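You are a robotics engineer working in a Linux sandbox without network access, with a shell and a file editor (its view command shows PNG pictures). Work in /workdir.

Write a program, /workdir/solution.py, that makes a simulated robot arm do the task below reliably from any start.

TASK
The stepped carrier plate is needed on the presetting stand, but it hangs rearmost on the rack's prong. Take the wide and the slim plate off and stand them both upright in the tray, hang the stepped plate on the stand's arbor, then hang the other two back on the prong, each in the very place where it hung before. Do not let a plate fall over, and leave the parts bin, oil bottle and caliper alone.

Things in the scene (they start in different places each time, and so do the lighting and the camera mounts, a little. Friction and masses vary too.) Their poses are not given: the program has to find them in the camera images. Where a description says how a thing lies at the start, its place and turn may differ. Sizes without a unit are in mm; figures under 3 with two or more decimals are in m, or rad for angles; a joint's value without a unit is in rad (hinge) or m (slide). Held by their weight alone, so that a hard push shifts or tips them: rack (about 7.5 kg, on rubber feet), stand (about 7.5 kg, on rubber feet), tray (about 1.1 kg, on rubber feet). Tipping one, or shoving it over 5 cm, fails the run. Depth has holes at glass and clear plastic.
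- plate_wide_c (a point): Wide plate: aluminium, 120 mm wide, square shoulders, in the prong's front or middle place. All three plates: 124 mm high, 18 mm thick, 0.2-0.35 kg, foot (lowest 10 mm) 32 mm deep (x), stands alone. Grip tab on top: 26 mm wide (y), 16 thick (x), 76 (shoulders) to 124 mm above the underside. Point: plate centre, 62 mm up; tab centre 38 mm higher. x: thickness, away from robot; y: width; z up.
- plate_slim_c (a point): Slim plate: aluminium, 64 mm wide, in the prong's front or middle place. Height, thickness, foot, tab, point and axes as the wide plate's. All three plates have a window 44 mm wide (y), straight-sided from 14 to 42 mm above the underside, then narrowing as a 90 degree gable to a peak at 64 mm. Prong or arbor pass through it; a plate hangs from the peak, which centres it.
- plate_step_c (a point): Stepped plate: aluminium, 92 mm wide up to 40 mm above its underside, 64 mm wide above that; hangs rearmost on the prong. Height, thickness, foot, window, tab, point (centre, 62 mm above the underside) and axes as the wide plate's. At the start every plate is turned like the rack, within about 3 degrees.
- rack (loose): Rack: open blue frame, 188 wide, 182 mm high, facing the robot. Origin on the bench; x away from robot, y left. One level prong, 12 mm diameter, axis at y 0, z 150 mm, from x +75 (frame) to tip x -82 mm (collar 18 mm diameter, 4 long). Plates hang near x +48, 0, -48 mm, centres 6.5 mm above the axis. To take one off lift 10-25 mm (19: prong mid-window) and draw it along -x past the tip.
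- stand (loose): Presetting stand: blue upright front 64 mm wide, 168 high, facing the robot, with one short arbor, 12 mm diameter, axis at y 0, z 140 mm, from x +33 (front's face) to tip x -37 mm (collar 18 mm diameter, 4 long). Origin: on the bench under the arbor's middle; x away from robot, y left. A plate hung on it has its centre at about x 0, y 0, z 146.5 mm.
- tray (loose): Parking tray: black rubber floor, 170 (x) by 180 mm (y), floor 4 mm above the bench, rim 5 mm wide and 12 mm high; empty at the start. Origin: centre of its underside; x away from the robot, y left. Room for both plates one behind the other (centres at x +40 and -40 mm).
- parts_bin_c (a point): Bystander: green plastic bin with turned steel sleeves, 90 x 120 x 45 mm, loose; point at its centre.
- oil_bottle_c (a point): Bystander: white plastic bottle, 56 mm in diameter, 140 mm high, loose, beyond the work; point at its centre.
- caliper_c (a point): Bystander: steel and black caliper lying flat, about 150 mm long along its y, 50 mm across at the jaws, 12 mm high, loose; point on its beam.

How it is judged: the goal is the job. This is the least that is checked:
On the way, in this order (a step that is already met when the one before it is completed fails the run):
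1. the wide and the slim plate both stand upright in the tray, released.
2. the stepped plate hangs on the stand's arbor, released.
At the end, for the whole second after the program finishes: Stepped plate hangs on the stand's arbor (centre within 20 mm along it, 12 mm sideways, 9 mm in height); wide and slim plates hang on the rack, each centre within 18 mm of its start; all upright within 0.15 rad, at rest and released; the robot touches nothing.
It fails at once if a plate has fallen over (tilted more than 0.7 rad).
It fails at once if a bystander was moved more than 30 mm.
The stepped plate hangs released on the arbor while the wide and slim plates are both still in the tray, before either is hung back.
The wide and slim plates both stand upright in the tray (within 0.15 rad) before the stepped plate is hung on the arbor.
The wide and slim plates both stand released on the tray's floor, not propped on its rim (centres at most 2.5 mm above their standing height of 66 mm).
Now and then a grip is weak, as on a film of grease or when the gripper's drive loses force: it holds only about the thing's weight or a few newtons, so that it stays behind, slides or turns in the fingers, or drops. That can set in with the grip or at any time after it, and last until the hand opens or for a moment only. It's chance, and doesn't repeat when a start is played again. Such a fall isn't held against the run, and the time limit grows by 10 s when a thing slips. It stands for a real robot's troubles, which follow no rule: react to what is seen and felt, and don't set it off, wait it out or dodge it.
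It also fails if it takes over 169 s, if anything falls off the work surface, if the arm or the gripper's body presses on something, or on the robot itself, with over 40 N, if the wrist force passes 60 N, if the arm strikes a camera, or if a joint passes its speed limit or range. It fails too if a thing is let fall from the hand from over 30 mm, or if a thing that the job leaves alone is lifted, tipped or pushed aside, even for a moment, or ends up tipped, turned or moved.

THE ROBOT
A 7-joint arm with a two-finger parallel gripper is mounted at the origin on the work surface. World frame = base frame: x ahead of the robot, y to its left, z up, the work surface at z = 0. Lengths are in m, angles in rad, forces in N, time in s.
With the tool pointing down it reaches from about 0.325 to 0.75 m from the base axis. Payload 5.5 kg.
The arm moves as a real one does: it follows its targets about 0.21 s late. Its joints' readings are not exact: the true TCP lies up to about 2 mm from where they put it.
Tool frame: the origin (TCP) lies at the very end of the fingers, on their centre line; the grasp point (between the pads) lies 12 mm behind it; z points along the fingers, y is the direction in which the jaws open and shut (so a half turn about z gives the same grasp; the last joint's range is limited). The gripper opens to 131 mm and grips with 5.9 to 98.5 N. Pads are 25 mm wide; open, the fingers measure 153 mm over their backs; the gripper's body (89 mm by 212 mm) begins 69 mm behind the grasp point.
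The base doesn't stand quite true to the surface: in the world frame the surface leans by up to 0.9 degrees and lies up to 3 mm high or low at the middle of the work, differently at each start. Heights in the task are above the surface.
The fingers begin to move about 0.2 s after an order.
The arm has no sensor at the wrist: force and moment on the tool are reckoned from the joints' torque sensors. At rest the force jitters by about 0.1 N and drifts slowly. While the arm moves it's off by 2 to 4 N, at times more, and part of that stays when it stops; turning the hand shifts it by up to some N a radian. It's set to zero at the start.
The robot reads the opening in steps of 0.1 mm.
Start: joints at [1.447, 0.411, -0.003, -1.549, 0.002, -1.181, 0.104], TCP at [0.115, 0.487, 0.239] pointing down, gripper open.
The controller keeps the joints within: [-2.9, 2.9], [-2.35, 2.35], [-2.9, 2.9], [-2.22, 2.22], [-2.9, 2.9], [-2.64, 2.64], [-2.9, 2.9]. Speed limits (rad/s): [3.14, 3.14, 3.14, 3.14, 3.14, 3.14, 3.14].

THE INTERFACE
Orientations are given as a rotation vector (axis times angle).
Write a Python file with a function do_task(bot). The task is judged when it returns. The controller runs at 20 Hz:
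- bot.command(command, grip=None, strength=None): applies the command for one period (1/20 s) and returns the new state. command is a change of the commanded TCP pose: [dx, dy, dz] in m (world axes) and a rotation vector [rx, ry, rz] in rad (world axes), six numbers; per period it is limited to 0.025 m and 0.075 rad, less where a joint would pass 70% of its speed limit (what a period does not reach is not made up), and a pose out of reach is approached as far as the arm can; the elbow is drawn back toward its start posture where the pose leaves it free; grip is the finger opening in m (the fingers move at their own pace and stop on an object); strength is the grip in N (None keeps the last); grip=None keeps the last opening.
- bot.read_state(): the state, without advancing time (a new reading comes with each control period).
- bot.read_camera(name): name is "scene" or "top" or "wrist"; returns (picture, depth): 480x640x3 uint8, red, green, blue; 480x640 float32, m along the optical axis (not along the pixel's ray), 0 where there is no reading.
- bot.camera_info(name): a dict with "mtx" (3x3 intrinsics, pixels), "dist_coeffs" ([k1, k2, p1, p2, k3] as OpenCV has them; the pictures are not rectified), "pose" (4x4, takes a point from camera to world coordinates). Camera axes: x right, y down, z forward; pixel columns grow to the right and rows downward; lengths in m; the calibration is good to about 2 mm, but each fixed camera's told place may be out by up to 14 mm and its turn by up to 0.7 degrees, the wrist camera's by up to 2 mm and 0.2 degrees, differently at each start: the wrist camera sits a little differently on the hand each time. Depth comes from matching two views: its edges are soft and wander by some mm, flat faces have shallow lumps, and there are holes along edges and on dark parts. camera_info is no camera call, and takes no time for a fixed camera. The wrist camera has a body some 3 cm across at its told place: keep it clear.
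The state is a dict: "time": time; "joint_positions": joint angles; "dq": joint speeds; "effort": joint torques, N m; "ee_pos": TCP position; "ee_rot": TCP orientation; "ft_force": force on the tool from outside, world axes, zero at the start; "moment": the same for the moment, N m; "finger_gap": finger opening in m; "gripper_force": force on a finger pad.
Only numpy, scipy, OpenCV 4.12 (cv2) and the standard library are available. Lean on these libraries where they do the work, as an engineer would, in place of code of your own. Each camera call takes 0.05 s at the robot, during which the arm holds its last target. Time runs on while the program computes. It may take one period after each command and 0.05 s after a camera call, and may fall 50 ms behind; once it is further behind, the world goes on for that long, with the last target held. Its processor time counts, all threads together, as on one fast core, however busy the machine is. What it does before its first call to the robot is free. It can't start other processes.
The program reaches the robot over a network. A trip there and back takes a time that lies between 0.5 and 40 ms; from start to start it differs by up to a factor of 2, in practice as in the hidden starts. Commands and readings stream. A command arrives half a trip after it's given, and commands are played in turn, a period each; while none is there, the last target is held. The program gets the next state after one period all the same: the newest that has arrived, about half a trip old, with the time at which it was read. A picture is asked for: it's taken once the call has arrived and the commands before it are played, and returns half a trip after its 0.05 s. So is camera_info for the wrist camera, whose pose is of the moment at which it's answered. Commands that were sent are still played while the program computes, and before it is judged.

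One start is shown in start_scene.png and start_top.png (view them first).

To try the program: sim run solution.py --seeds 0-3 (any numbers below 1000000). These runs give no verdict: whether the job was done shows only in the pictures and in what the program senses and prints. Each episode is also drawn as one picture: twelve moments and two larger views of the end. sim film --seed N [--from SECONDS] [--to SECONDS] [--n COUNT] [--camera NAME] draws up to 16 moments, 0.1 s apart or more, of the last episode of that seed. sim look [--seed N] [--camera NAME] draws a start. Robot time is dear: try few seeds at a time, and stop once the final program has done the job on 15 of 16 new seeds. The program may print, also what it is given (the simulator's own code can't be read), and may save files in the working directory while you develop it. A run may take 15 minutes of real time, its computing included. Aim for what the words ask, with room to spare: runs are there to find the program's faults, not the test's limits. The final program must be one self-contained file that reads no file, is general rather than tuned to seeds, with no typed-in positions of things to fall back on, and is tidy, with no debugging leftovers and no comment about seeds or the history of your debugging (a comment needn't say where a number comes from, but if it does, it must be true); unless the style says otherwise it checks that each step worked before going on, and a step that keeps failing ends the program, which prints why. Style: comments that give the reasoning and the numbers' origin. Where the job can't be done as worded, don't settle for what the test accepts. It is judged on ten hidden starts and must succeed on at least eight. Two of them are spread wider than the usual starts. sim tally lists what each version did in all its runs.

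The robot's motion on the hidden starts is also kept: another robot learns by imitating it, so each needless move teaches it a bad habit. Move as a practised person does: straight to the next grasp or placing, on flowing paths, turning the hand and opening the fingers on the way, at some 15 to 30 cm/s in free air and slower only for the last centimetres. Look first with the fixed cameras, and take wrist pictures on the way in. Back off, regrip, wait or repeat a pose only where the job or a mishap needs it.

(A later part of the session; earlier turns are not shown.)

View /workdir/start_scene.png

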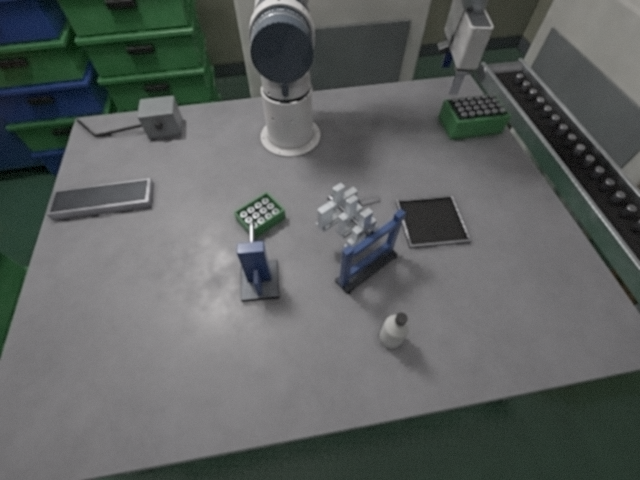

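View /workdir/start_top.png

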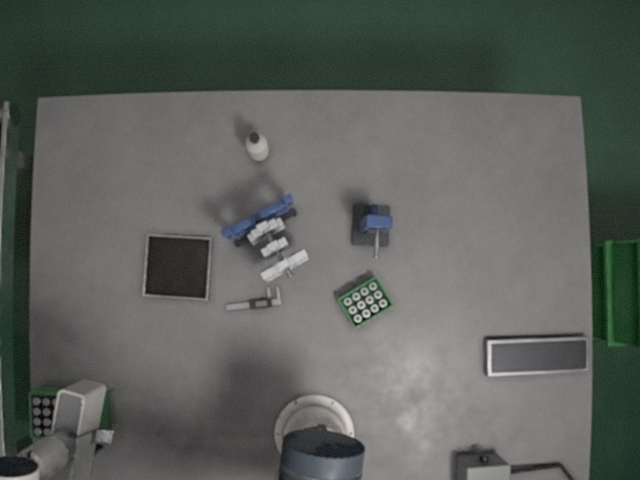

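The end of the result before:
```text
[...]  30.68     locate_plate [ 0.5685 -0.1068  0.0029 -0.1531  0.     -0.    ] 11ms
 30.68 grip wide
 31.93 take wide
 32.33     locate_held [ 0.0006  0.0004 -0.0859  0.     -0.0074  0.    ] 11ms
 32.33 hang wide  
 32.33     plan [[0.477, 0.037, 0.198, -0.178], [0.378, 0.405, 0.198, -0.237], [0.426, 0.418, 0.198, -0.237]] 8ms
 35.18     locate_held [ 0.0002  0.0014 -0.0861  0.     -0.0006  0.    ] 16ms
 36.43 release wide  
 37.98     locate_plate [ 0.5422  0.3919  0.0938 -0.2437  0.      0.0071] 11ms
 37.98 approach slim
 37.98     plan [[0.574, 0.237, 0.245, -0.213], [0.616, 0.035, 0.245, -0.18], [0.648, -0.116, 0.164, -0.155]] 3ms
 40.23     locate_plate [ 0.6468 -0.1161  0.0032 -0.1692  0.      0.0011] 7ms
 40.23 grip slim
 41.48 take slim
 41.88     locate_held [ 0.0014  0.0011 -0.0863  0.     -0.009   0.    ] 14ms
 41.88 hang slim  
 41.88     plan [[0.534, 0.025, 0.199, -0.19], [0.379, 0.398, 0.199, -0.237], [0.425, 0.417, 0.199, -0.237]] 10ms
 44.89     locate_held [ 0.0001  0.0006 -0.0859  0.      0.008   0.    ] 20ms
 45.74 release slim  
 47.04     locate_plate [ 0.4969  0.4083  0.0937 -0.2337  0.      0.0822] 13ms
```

View /workdir/pics/film_15_0.png

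```bash
cd /workdir; cat > sh.py <<'E'
import pickle,sys,cv2,numpy as np
D=pickle.load(open(sys.argv[1]+'.pkl','rb'));a,b=(float(x) for x in sys.argv[2:4]) if len(sys.argv)>3 else (0,999)
o=[]
for t,rgb,d,h,g in D['shots']:
    if a<=t<=b:
        im=np.ascontiguousarray(rgb[:360,80:560,::-1]);cv2.putText(im,'%.2f'%t,(5,20),0,.7,(0,255,255),2);o.append(im)
o=o[:16]
while len(o)%4:o.append(o[0]*0)
cv2.imwrite('a.png',np.vstack([np.hstack(o[i:i+4]) for i in range(0,len(o),4)]))
E
cat > lg.py <<'E'
import pickle,sys,numpy as np
np.set_printoptions(precision=1,suppress=True,linewidth=200,floatmode='fixed')
D=pickle.load(open(sys.argv[1]+'.pkl','rb'));a,b=(float(x) for x in sys.argv[2:4]);k=int(sys.argv[4]) if len(sys.argv)>4 else 1
for s,p,c,o in D['log'][::k]:
    if a<=s['time']<=b: print('%.2f'%s['time'],p[:3]*1e3,(c-p)[:3]*1e3,s['ft_force'],'%.1f %.1f'%(s['finger_gap']*1e3,s['gripper_force']),o)
E
python3 sh.py data/r_215381516 1 30; python3 lg.py data/r_215381516 4.4 9.6 2;python3 lg.py data/r_215381516 19.2 21.8 2; python3 lg.py data/r_215387991 44.5 48 2
```

View /workdir/a.png

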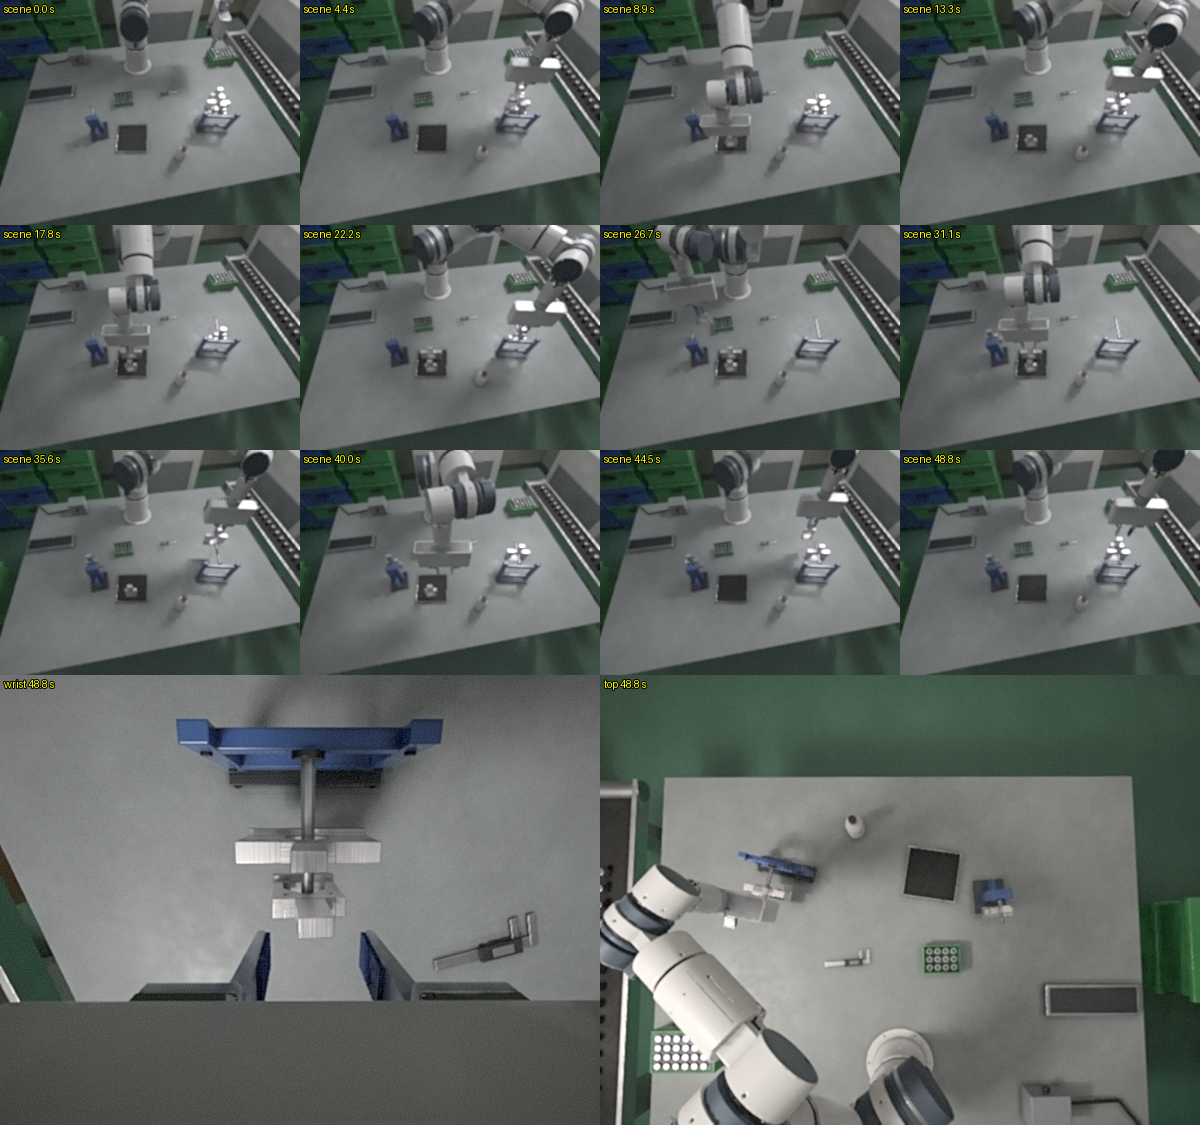

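```text
4.41 [ 507.0 -214.7  221.6] [ -3.1  -0.6 -22.1] [-6.8  2.3  0.2] 56.0 0.0 0.056
4.51 [ 505.6 -215.1  211.6] [ -1.7  -0.2 -23.9] [-5.8  0.0 -0.2] 56.0 0.0 0.056
4.61 [ 505.2 -215.4  201.2] [ -1.2   0.1 -21.0] [-6.6  1.1  2.3] 56.0 0.0 0.056
4.71 [ 504.4 -215.2  190.4] [ -0.4  -0.1 -13.4] [-5.8  2.1 -0.0] 56.0 0.0 0.056
4.81 [ 503.9 -215.3  182.8] [ 0.1 -0.0 -5.8] [-5.1  2.7  1.8] 56.0 0.0 0.0
4.91 [ 503.8 -215.6  179.4] [ 0.1  0.3 -2.4] [-5.5  1.5  2.8] 56.0 0.0 0.0
5.01 [ 503.7 -215.8  177.1] [ 0.2  0.4 -0.1] [-5.3  0.8  2.4] 56.0 0.0 0.0
5.11 [ 503.3 -215.6  175.2] [0.6 0.3 1.8] [-5.2  1.6  3.2] 41.4 0.0 0.0
5.21 [ 502.9 -216.2  174.0] [1.1 0.9 2.9] [-5.2  1.2  4.4] 25.7 44.9 0.0
5.31 [ 503.1 -216.0  174.6] [0.9 0.7 3.0] [-5.2  1.5  1.7] 25.7 44.9 0.0
5.41 [ 503.4 -215.3  175.5] [0.6 0.0 5.2] [-5.6  1.9  0.8] 25.7 44.9 0.0
5.51 [ 504.6 -215.6  177.4] [-0.6  0.3  8.9] [-5.9  1.7 -0.5] 25.7 44.9 0.0
5.61 [ 503.2 -215.3  180.5] [ 0.8  0.1 11.4] [-6.6  2.1 -1.5] 25.7 44.9 0.0
5.76 [ 502.2 -215.1  187.3] [ 1.8 -0.1  7.7] [-6.2  1.1 -1.0] 25.7 44.9 0.0
5.86 [ 503.4 -215.5  191.6] [-0.5  0.4  4.1] [-6.6  0.4 -1.6] 25.7 44.9 0.0
5.96 [ 503.2 -215.5  193.4] [-6.0  0.9  2.0] [-7.8  1.7 -2.5] 25.7 44.9 0.0
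6.06 [ 502.5 -215.7  195.8] [-15.4   2.1  -0.6] [-4.2  1.1 -1.1] 25.7 44.9 0.0
6.16 [ 494.9 -214.3  195.0] [-21.4   1.9  -0.3] [-6.0  1.3 -2.3] 25.7 44.9 0.0
6.26 [ 486.1 -211.6  194.3] [-26.1   0.4  -0.1] [-6.0  2.9 -1.9] 25.7 44.9 0.0
6.36 [ 474.3 -211.4  194.4] [-27.1   3.6  -0.6] [-6.1  2.0 -2.1] 25.7 44.9 0.0
6.46 [ 460.9 -211.9  194.5] [-23.6  15.8  -1.0] [-4.7  1.3 -2.2] 25.7 44.9 0.0
6.56 [ 448.8 -206.8  194.4] [-18.6  30.8  -1.0] [-3.2  1.6 -2.3] 25.7 44.9 0.0
6.66 [ 439.6 -194.1  194.3] [-14.2  44.6  -0.9] [-4.9  0.5 -1.0] 25.7 44.9 0.0
6.76 [ 433.0 -174.1  194.4] [-11.5  50.9  -0.9] [-5.7 -1.7 -1.3] 25.7 44.9 0.0
6.86 [ 428.3 -149.9  194.5] [-6.5 52.1 -1.1] [-4.3  1.3 -2.0] 25.7 44.9 0.0
6.96 [ 425.6 -124.8  194.7] [ 0.7 51.8 -1.3] [-3.9  1.1 -0.5] 25.7 44.9 0.0
7.06 [ 425.1 -101.9  195.2] [ 8.7 53.2 -1.8] [-5.1 -1.7 -2.2] 25.7 44.9 0.0
7.16 [429.2 -78.1 195.3] [12.1 53.5 -1.9] [-7.2  0.5 -2.5] 25.7 44.9 0.0
7.26 [434.6 -53.6 194.7] [15.0 52.7 -1.9] [-6.0  0.2 -2.1] 25.7 44.9 0.0
7.36 [441.5 -29.9 195.6] [19.5 50.2 -6.1] [-7.0 -0.9 -0.7] 25.7 44.9 0.0
7.46 [451.6  -7.2 195.4] [ 24.1  46.2 -11.9] [-8.2  1.0 -2.2] 25.7 44.9 0.0
7.56 [463.2  13.6 192.0] [ 29.3  42.3 -16.4] [-6.5  0.3 -0.6] 25.7 44.9 0.0
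7.66 [477.4  32.4 186.4] [ 32.0  40.4 -18.8] [-5.2 -0.4 -1.8] 25.7 44.9 0.0
7.76 [493.0  49.9 179.4] [ 29.0  35.6 -21.0] [-4.6  0.8  1.0] 25.7 44.9 0.0
7.91 [512.8  72.1 166.5] [ 16.3  20.4 -18.1] [-5.3  0.8 -2.1] 25.7 44.9 0.0
8.01 [520.1  80.8 158.3] [ 10.4  13.0 -20.3] [-4.1 -0.1 -0.0] 25.7 44.9 0.0
8.11 [526.0  87.2 148.7] [  4.5   6.5 -21.5] [-4.7  1.2  0.7] 25.7 44.9 0.0
8.21 [529.0  90.4 138.4] [  1.5   3.0 -22.8] [-5.5  2.1 -0.4] 25.7 44.9 0.0
8.31 [532.8  92.3 128.8] [ -2.3   0.8 -23.9] [-5.0  0.3  0.5] 25.7 44.9 0.0
8.41 [531.4  92.7 116.5] [ -0.8   0.3 -19.7] [-6.0  2.1 -1.0] 25.7 44.9 0.0
8.51 [530.8  93.1 106.1] [ -0.3  -0.1 -14.3] [-5.8  1.3 -0.4] 25.7 44.9 0.0
8.61 [530.6  93.5  98.3] [-0.0 -0.5 -9.3] [-6.2  2.0 -0.5] 25.7 44.9 0.0
8.71 [530.5  93.8  93.1] [ 0.0 -0.8 -5.3] [-6.1  1.0 -0.2] 25.7 44.9 0.0
8.81 [530.6  94.0  90.0] [-0.0 -1.0 -2.2] [-6.0  2.0 -0.2] 25.7 44.9 0.0
8.91 [530.6  94.1  88.5] [-0.0 -1.2 -0.7] [-6.5  1.4  0.4] 25.7 44.9 0.056
9.01 [530.6  94.2  87.8] [-0.1 -1.2 -0.1] [-6.3  1.7 -0.1] 25.7 44.9 0.056
9.11 [530.8  93.6  87.8] [-0.3 -0.6  0.0] [-6.4  1.2  1.9] 30.8 0.0 0.056
9.21 [530.9  92.9  87.8] [-0.3  0.1  1.5] [-6.2  1.2  2.3] 49.9 0.0 0.056
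9.31 [531.0  92.8  87.8] [-0.4  0.2  9.2] [-6.2  1.8  2.2] 55.3 0.0 0.056
9.41 [528.2  92.0  87.9] [ 2.3  0.9 23.1] [-5.0  1.8 -0.1] 55.9 0.0 0.056
9.57 [527.5  91.5 103.9] [ 3.1  1.5 25.6] [-5.1  1.2 -0.6] 56.0 0.0 0.056
19.23 [ 605.2 -219.6  206.5] [ -0.4  -1.4 -22.8] [-4.8  1.0  1.9] 56.0 0.0 0.056
19.32 [ 605.4 -219.3  194.5] [ -0.6  -1.8 -16.1] [-4.6  1.2  0.4] 56.0 0.0 0.056
19.43 [ 605.3 -219.3  185.6] [-0.5 -1.7 -8.4] [-4.3  0.9  0.1] 56.0 0.0 0.056
19.52 [ 605.1 -220.0  180.7] [-0.3 -1.1 -3.4] [-4.9 -0.1  0.2] 56.0 0.0 0.0
19.62 [ 604.9 -221.2  178.8] [-0.1  0.1 -1.6] [-5.3  0.7  0.9] 56.0 0.0 0.0
19.73 [ 604.4 -222.4  178.1] [ 0.4  1.3 -0.9] [-6.0  1.1  0.6] 50.9 0.0 0.0
19.82 [ 603.8 -223.3  177.5] [ 1.0  2.3 -0.3] [-6.2  0.2  0.5] 30.5 0.0 0.0
19.93 [ 604.0 -222.8  177.4] [ 0.8  1.8 -0.1] [-7.1 -0.2  6.0] 25.7 44.9 0.0
20.02 [ 604.0 -222.9  177.3] [0.7 1.6 1.8] [-8.1  0.2  9.9] 25.7 44.9 0.0
20.12 [ 604.2 -222.9  177.3] [0.6 1.2 6.1] [-9.3  1.2 11.9] 25.7 45.0 0.0
20.23 [ 604.0 -222.9  177.2] [ 0.7  0.4 12.3] [-6.7 -0.1 10.8] 25.7 44.9 0.0
20.32 [ 602.5 -222.7  177.6] [ 2.2 -0.3 16.2] [-5.2 -1.6 -3.6] 25.7 44.9 0.0
20.48 [ 602.9 -222.4  185.5] [ 1.8 -0.8 10.1] [-4.7  0.1 -4.3] 25.7 44.9 0.0
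20.57 [ 603.9 -223.3  190.8] [-2.6  0.3  4.8] [-4.6 -0.2 -2.6] 25.7 44.9 0.0
20.68 [ 603.9 -223.6  193.5] [-10.1   1.0   2.2] [-4.1 -1.1 -2.4] 25.7 44.9 0.0
20.77 [ 600.1 -223.2  195.5] [-18.2   1.2   0.3] [-5.4 -1.0 -0.8] 25.7 44.9 0.0
20.88 [ 592.9 -220.4  194.7] [-23.9  -1.0   1.1] [-4.1  0.4 -4.1] 25.7 44.9 0.0
20.98 [ 581.8 -221.6  195.5] [-25.8   0.9   0.3] [-3.5  0.8 -1.6] 25.7 44.9 0.0
21.07 [ 570.1 -221.2  196.1] [-27.1   1.0  -0.2] [-3.6 -0.5 -1.8] 25.7 44.9 0.0
21.18 [ 557.4 -221.3  196.4] [-27.4   1.8  -0.5] [-1.7 -0.1 -3.5] 25.7 44.9 0.0
21.27 [ 544.6 -221.2  196.7] [-27.5   2.3  -0.7] [-4.4  3.0 -3.2] 25.7 44.9 0.0
21.38 [ 531.5 -221.2  196.9] [-27.3   3.0  -0.9] [-4.9  1.2 -1.9] 25.7 44.9 0.0
21.48 [ 518.4 -221.0  197.1] [-27.2   3.5  -1.0] [-5.7  1.7 -1.2] 25.7 44.9 0.0
21.57 [ 505.5 -220.3  197.2] [-27.3   3.4  -1.1] [-3.1  2.0 -1.3] 25.7 44.9 0.0
21.68 [ 492.6 -219.7  197.4] [-27.4   3.4  -1.3] [-5.1  0.7 -1.6] 25.7 44.9 0.0
21.77 [ 479.7 -219.1  197.6] [-27.4   3.4  -1.4] [-2.0  2.1 -2.2] 25.7 44.9 0.0
44.58 [403.1 398.7 204.1] [24.1 16.9 -5.6] [ 3.6 -8.8 -2.0] 25.7 45.0 0.0
44.68 [412.3 409.0 203.5] [19.4  6.7 -4.9] [ 3.0 -6.6 -2.3] 25.7 45.0 0.0
44.84 [425.0 413.8 202.5] [ 7.9  1.6 -3.9] [ 4.5 -8.2 -3.2] 25.7 45.0 0.0
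44.94 [429.0 414.4 200.9] [ 4.6  0.9 -2.3] [ 5.5 -8.8 -3.9] 25.7 45.0 0.0
45.04 [430.9 414.7 199.7] [ 6.4 -0.2 -1.2] [ 5.0 -9.0 -3.9] 25.7 45.0 0.0
45.14 [433.5 414.8 199.1] [12.0 -2.1 -0.8] [ 4.4 -9.5 -4.1] 25.7 45.0 0.0
45.24 [438.7 414.1 198.8] [18.7 -4.1 -0.6] [ 3.7 -9.3 -4.5] 25.7 45.0 0.0
45.34 [447.4 412.1 198.4] [23.3 -5.4 -0.2] [ 2.9 -7.2 -4.3] 25.7 45.0 0.0
45.44 [458.8 409.2 197.9] [24.1 -5.5 -0.1] [ 4.1 -8.5 -3.8] 25.7 45.0 0.0
45.54 [471.0 406.0 197.4] [19.6 -4.1 -1.7] [ 4.7 -8.4 -4.1] 25.7 45.0 0.0
45.64 [481.4 403.2 196.0] [12.6 -2.2 -4.2] [ 3.9 -8.3 -3.3] 25.7 45.0 0.0
45.74 [488.2 401.6 193.5] [ 5.8 -0.5 -6.9] [ 5.0 -7.2 -1.5] 25.7 45.0 0.0
45.84 [490.2 400.0 189.9] [ 3.8  1.1 -7.1] [ 4.3 -7.2 -1.5] 25.7 45.0 0.0
45.94 [491.8 401.5 186.5] [ 2.2 -0.5 -5.8] [ 5.4 -6.8 -3.0] 25.7 45.0 0.0
46.04 [493.1 403.3 184.3] [ 0.9 -2.2 -4.0] [ 4.9 -7.6 -2.8] 25.7 45.0 0.0
46.14 [493.5 403.8 182.5] [ 0.5 -2.7 -2.2] [ 5.0 -8.1 -1.7] 25.7 45.0 0.0
46.24 [493.0 403.5 180.9] [ 1.0 -2.4 -0.6] [ 4.6 -7.8 -2.2] 25.7 45.0 0.0
46.34 [493.9 402.2 180.5] [ 0.1 -1.1 -0.3] [ 4.7 -6.4 -1.8] 25.7 45.0 0.056
46.44 [494.5 401.8 180.6] [-0.5 -0.7 -0.4] [ 3.9 -6.0 -1.1] 25.7 45.0 0.056
46.54 [494.7 400.8 180.5] [-0.7  0.3 -0.3] [ 4.1 -8.4 -0.1] 30.8 0.0 0.056
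46.64 [495.1 399.7 180.2] [-1.1  1.4  1.5] [ 5.2 -8.2  0.4] 49.9 0.0 0.056
46.74 [495.1 399.7 180.2] [-1.1  1.3  9.3] [ 5.2 -8.2  0.2] 55.3 0.0 0.056
46.84 [493.2 397.6 180.6] [ 0.8  3.4 22.9] [ 6.0 -8.1 -0.7] 55.9 0.0 0.056
46.99 [493.6 396.3 194.2] [ 0.4  4.7 27.9] [ 5.8 -8.7 -2.7] 56.0 0.0 0.056
47.09 [494.2 399.8 210.1] [-0.2  1.2 25.8] [ 5.7 -6.3 -0.7] 56.0 0.0 0.056
47.19 [493.3 401.0 222.4] [ 0.7  0.0 21.3] [ 4.6 -6.2 -0.8] 56.0 0.0 0.056
47.29 [493.3 401.5 232.9] [ 0.7 -0.4 12.3] [ 4.1 -7.5 -0.1] 56.0 0.0 0.056
47.39 [493.4 401.5 239.4] [ 0.6 -0.4  5.8] [ 4.7 -8.0  0.2] 56.0 0.0 0.056
47.49 [493.5 400.9 242.1] [0.5 0.1 3.2] [ 5.0 -8.7 -1.2] 56.0 0.0 0.056
```

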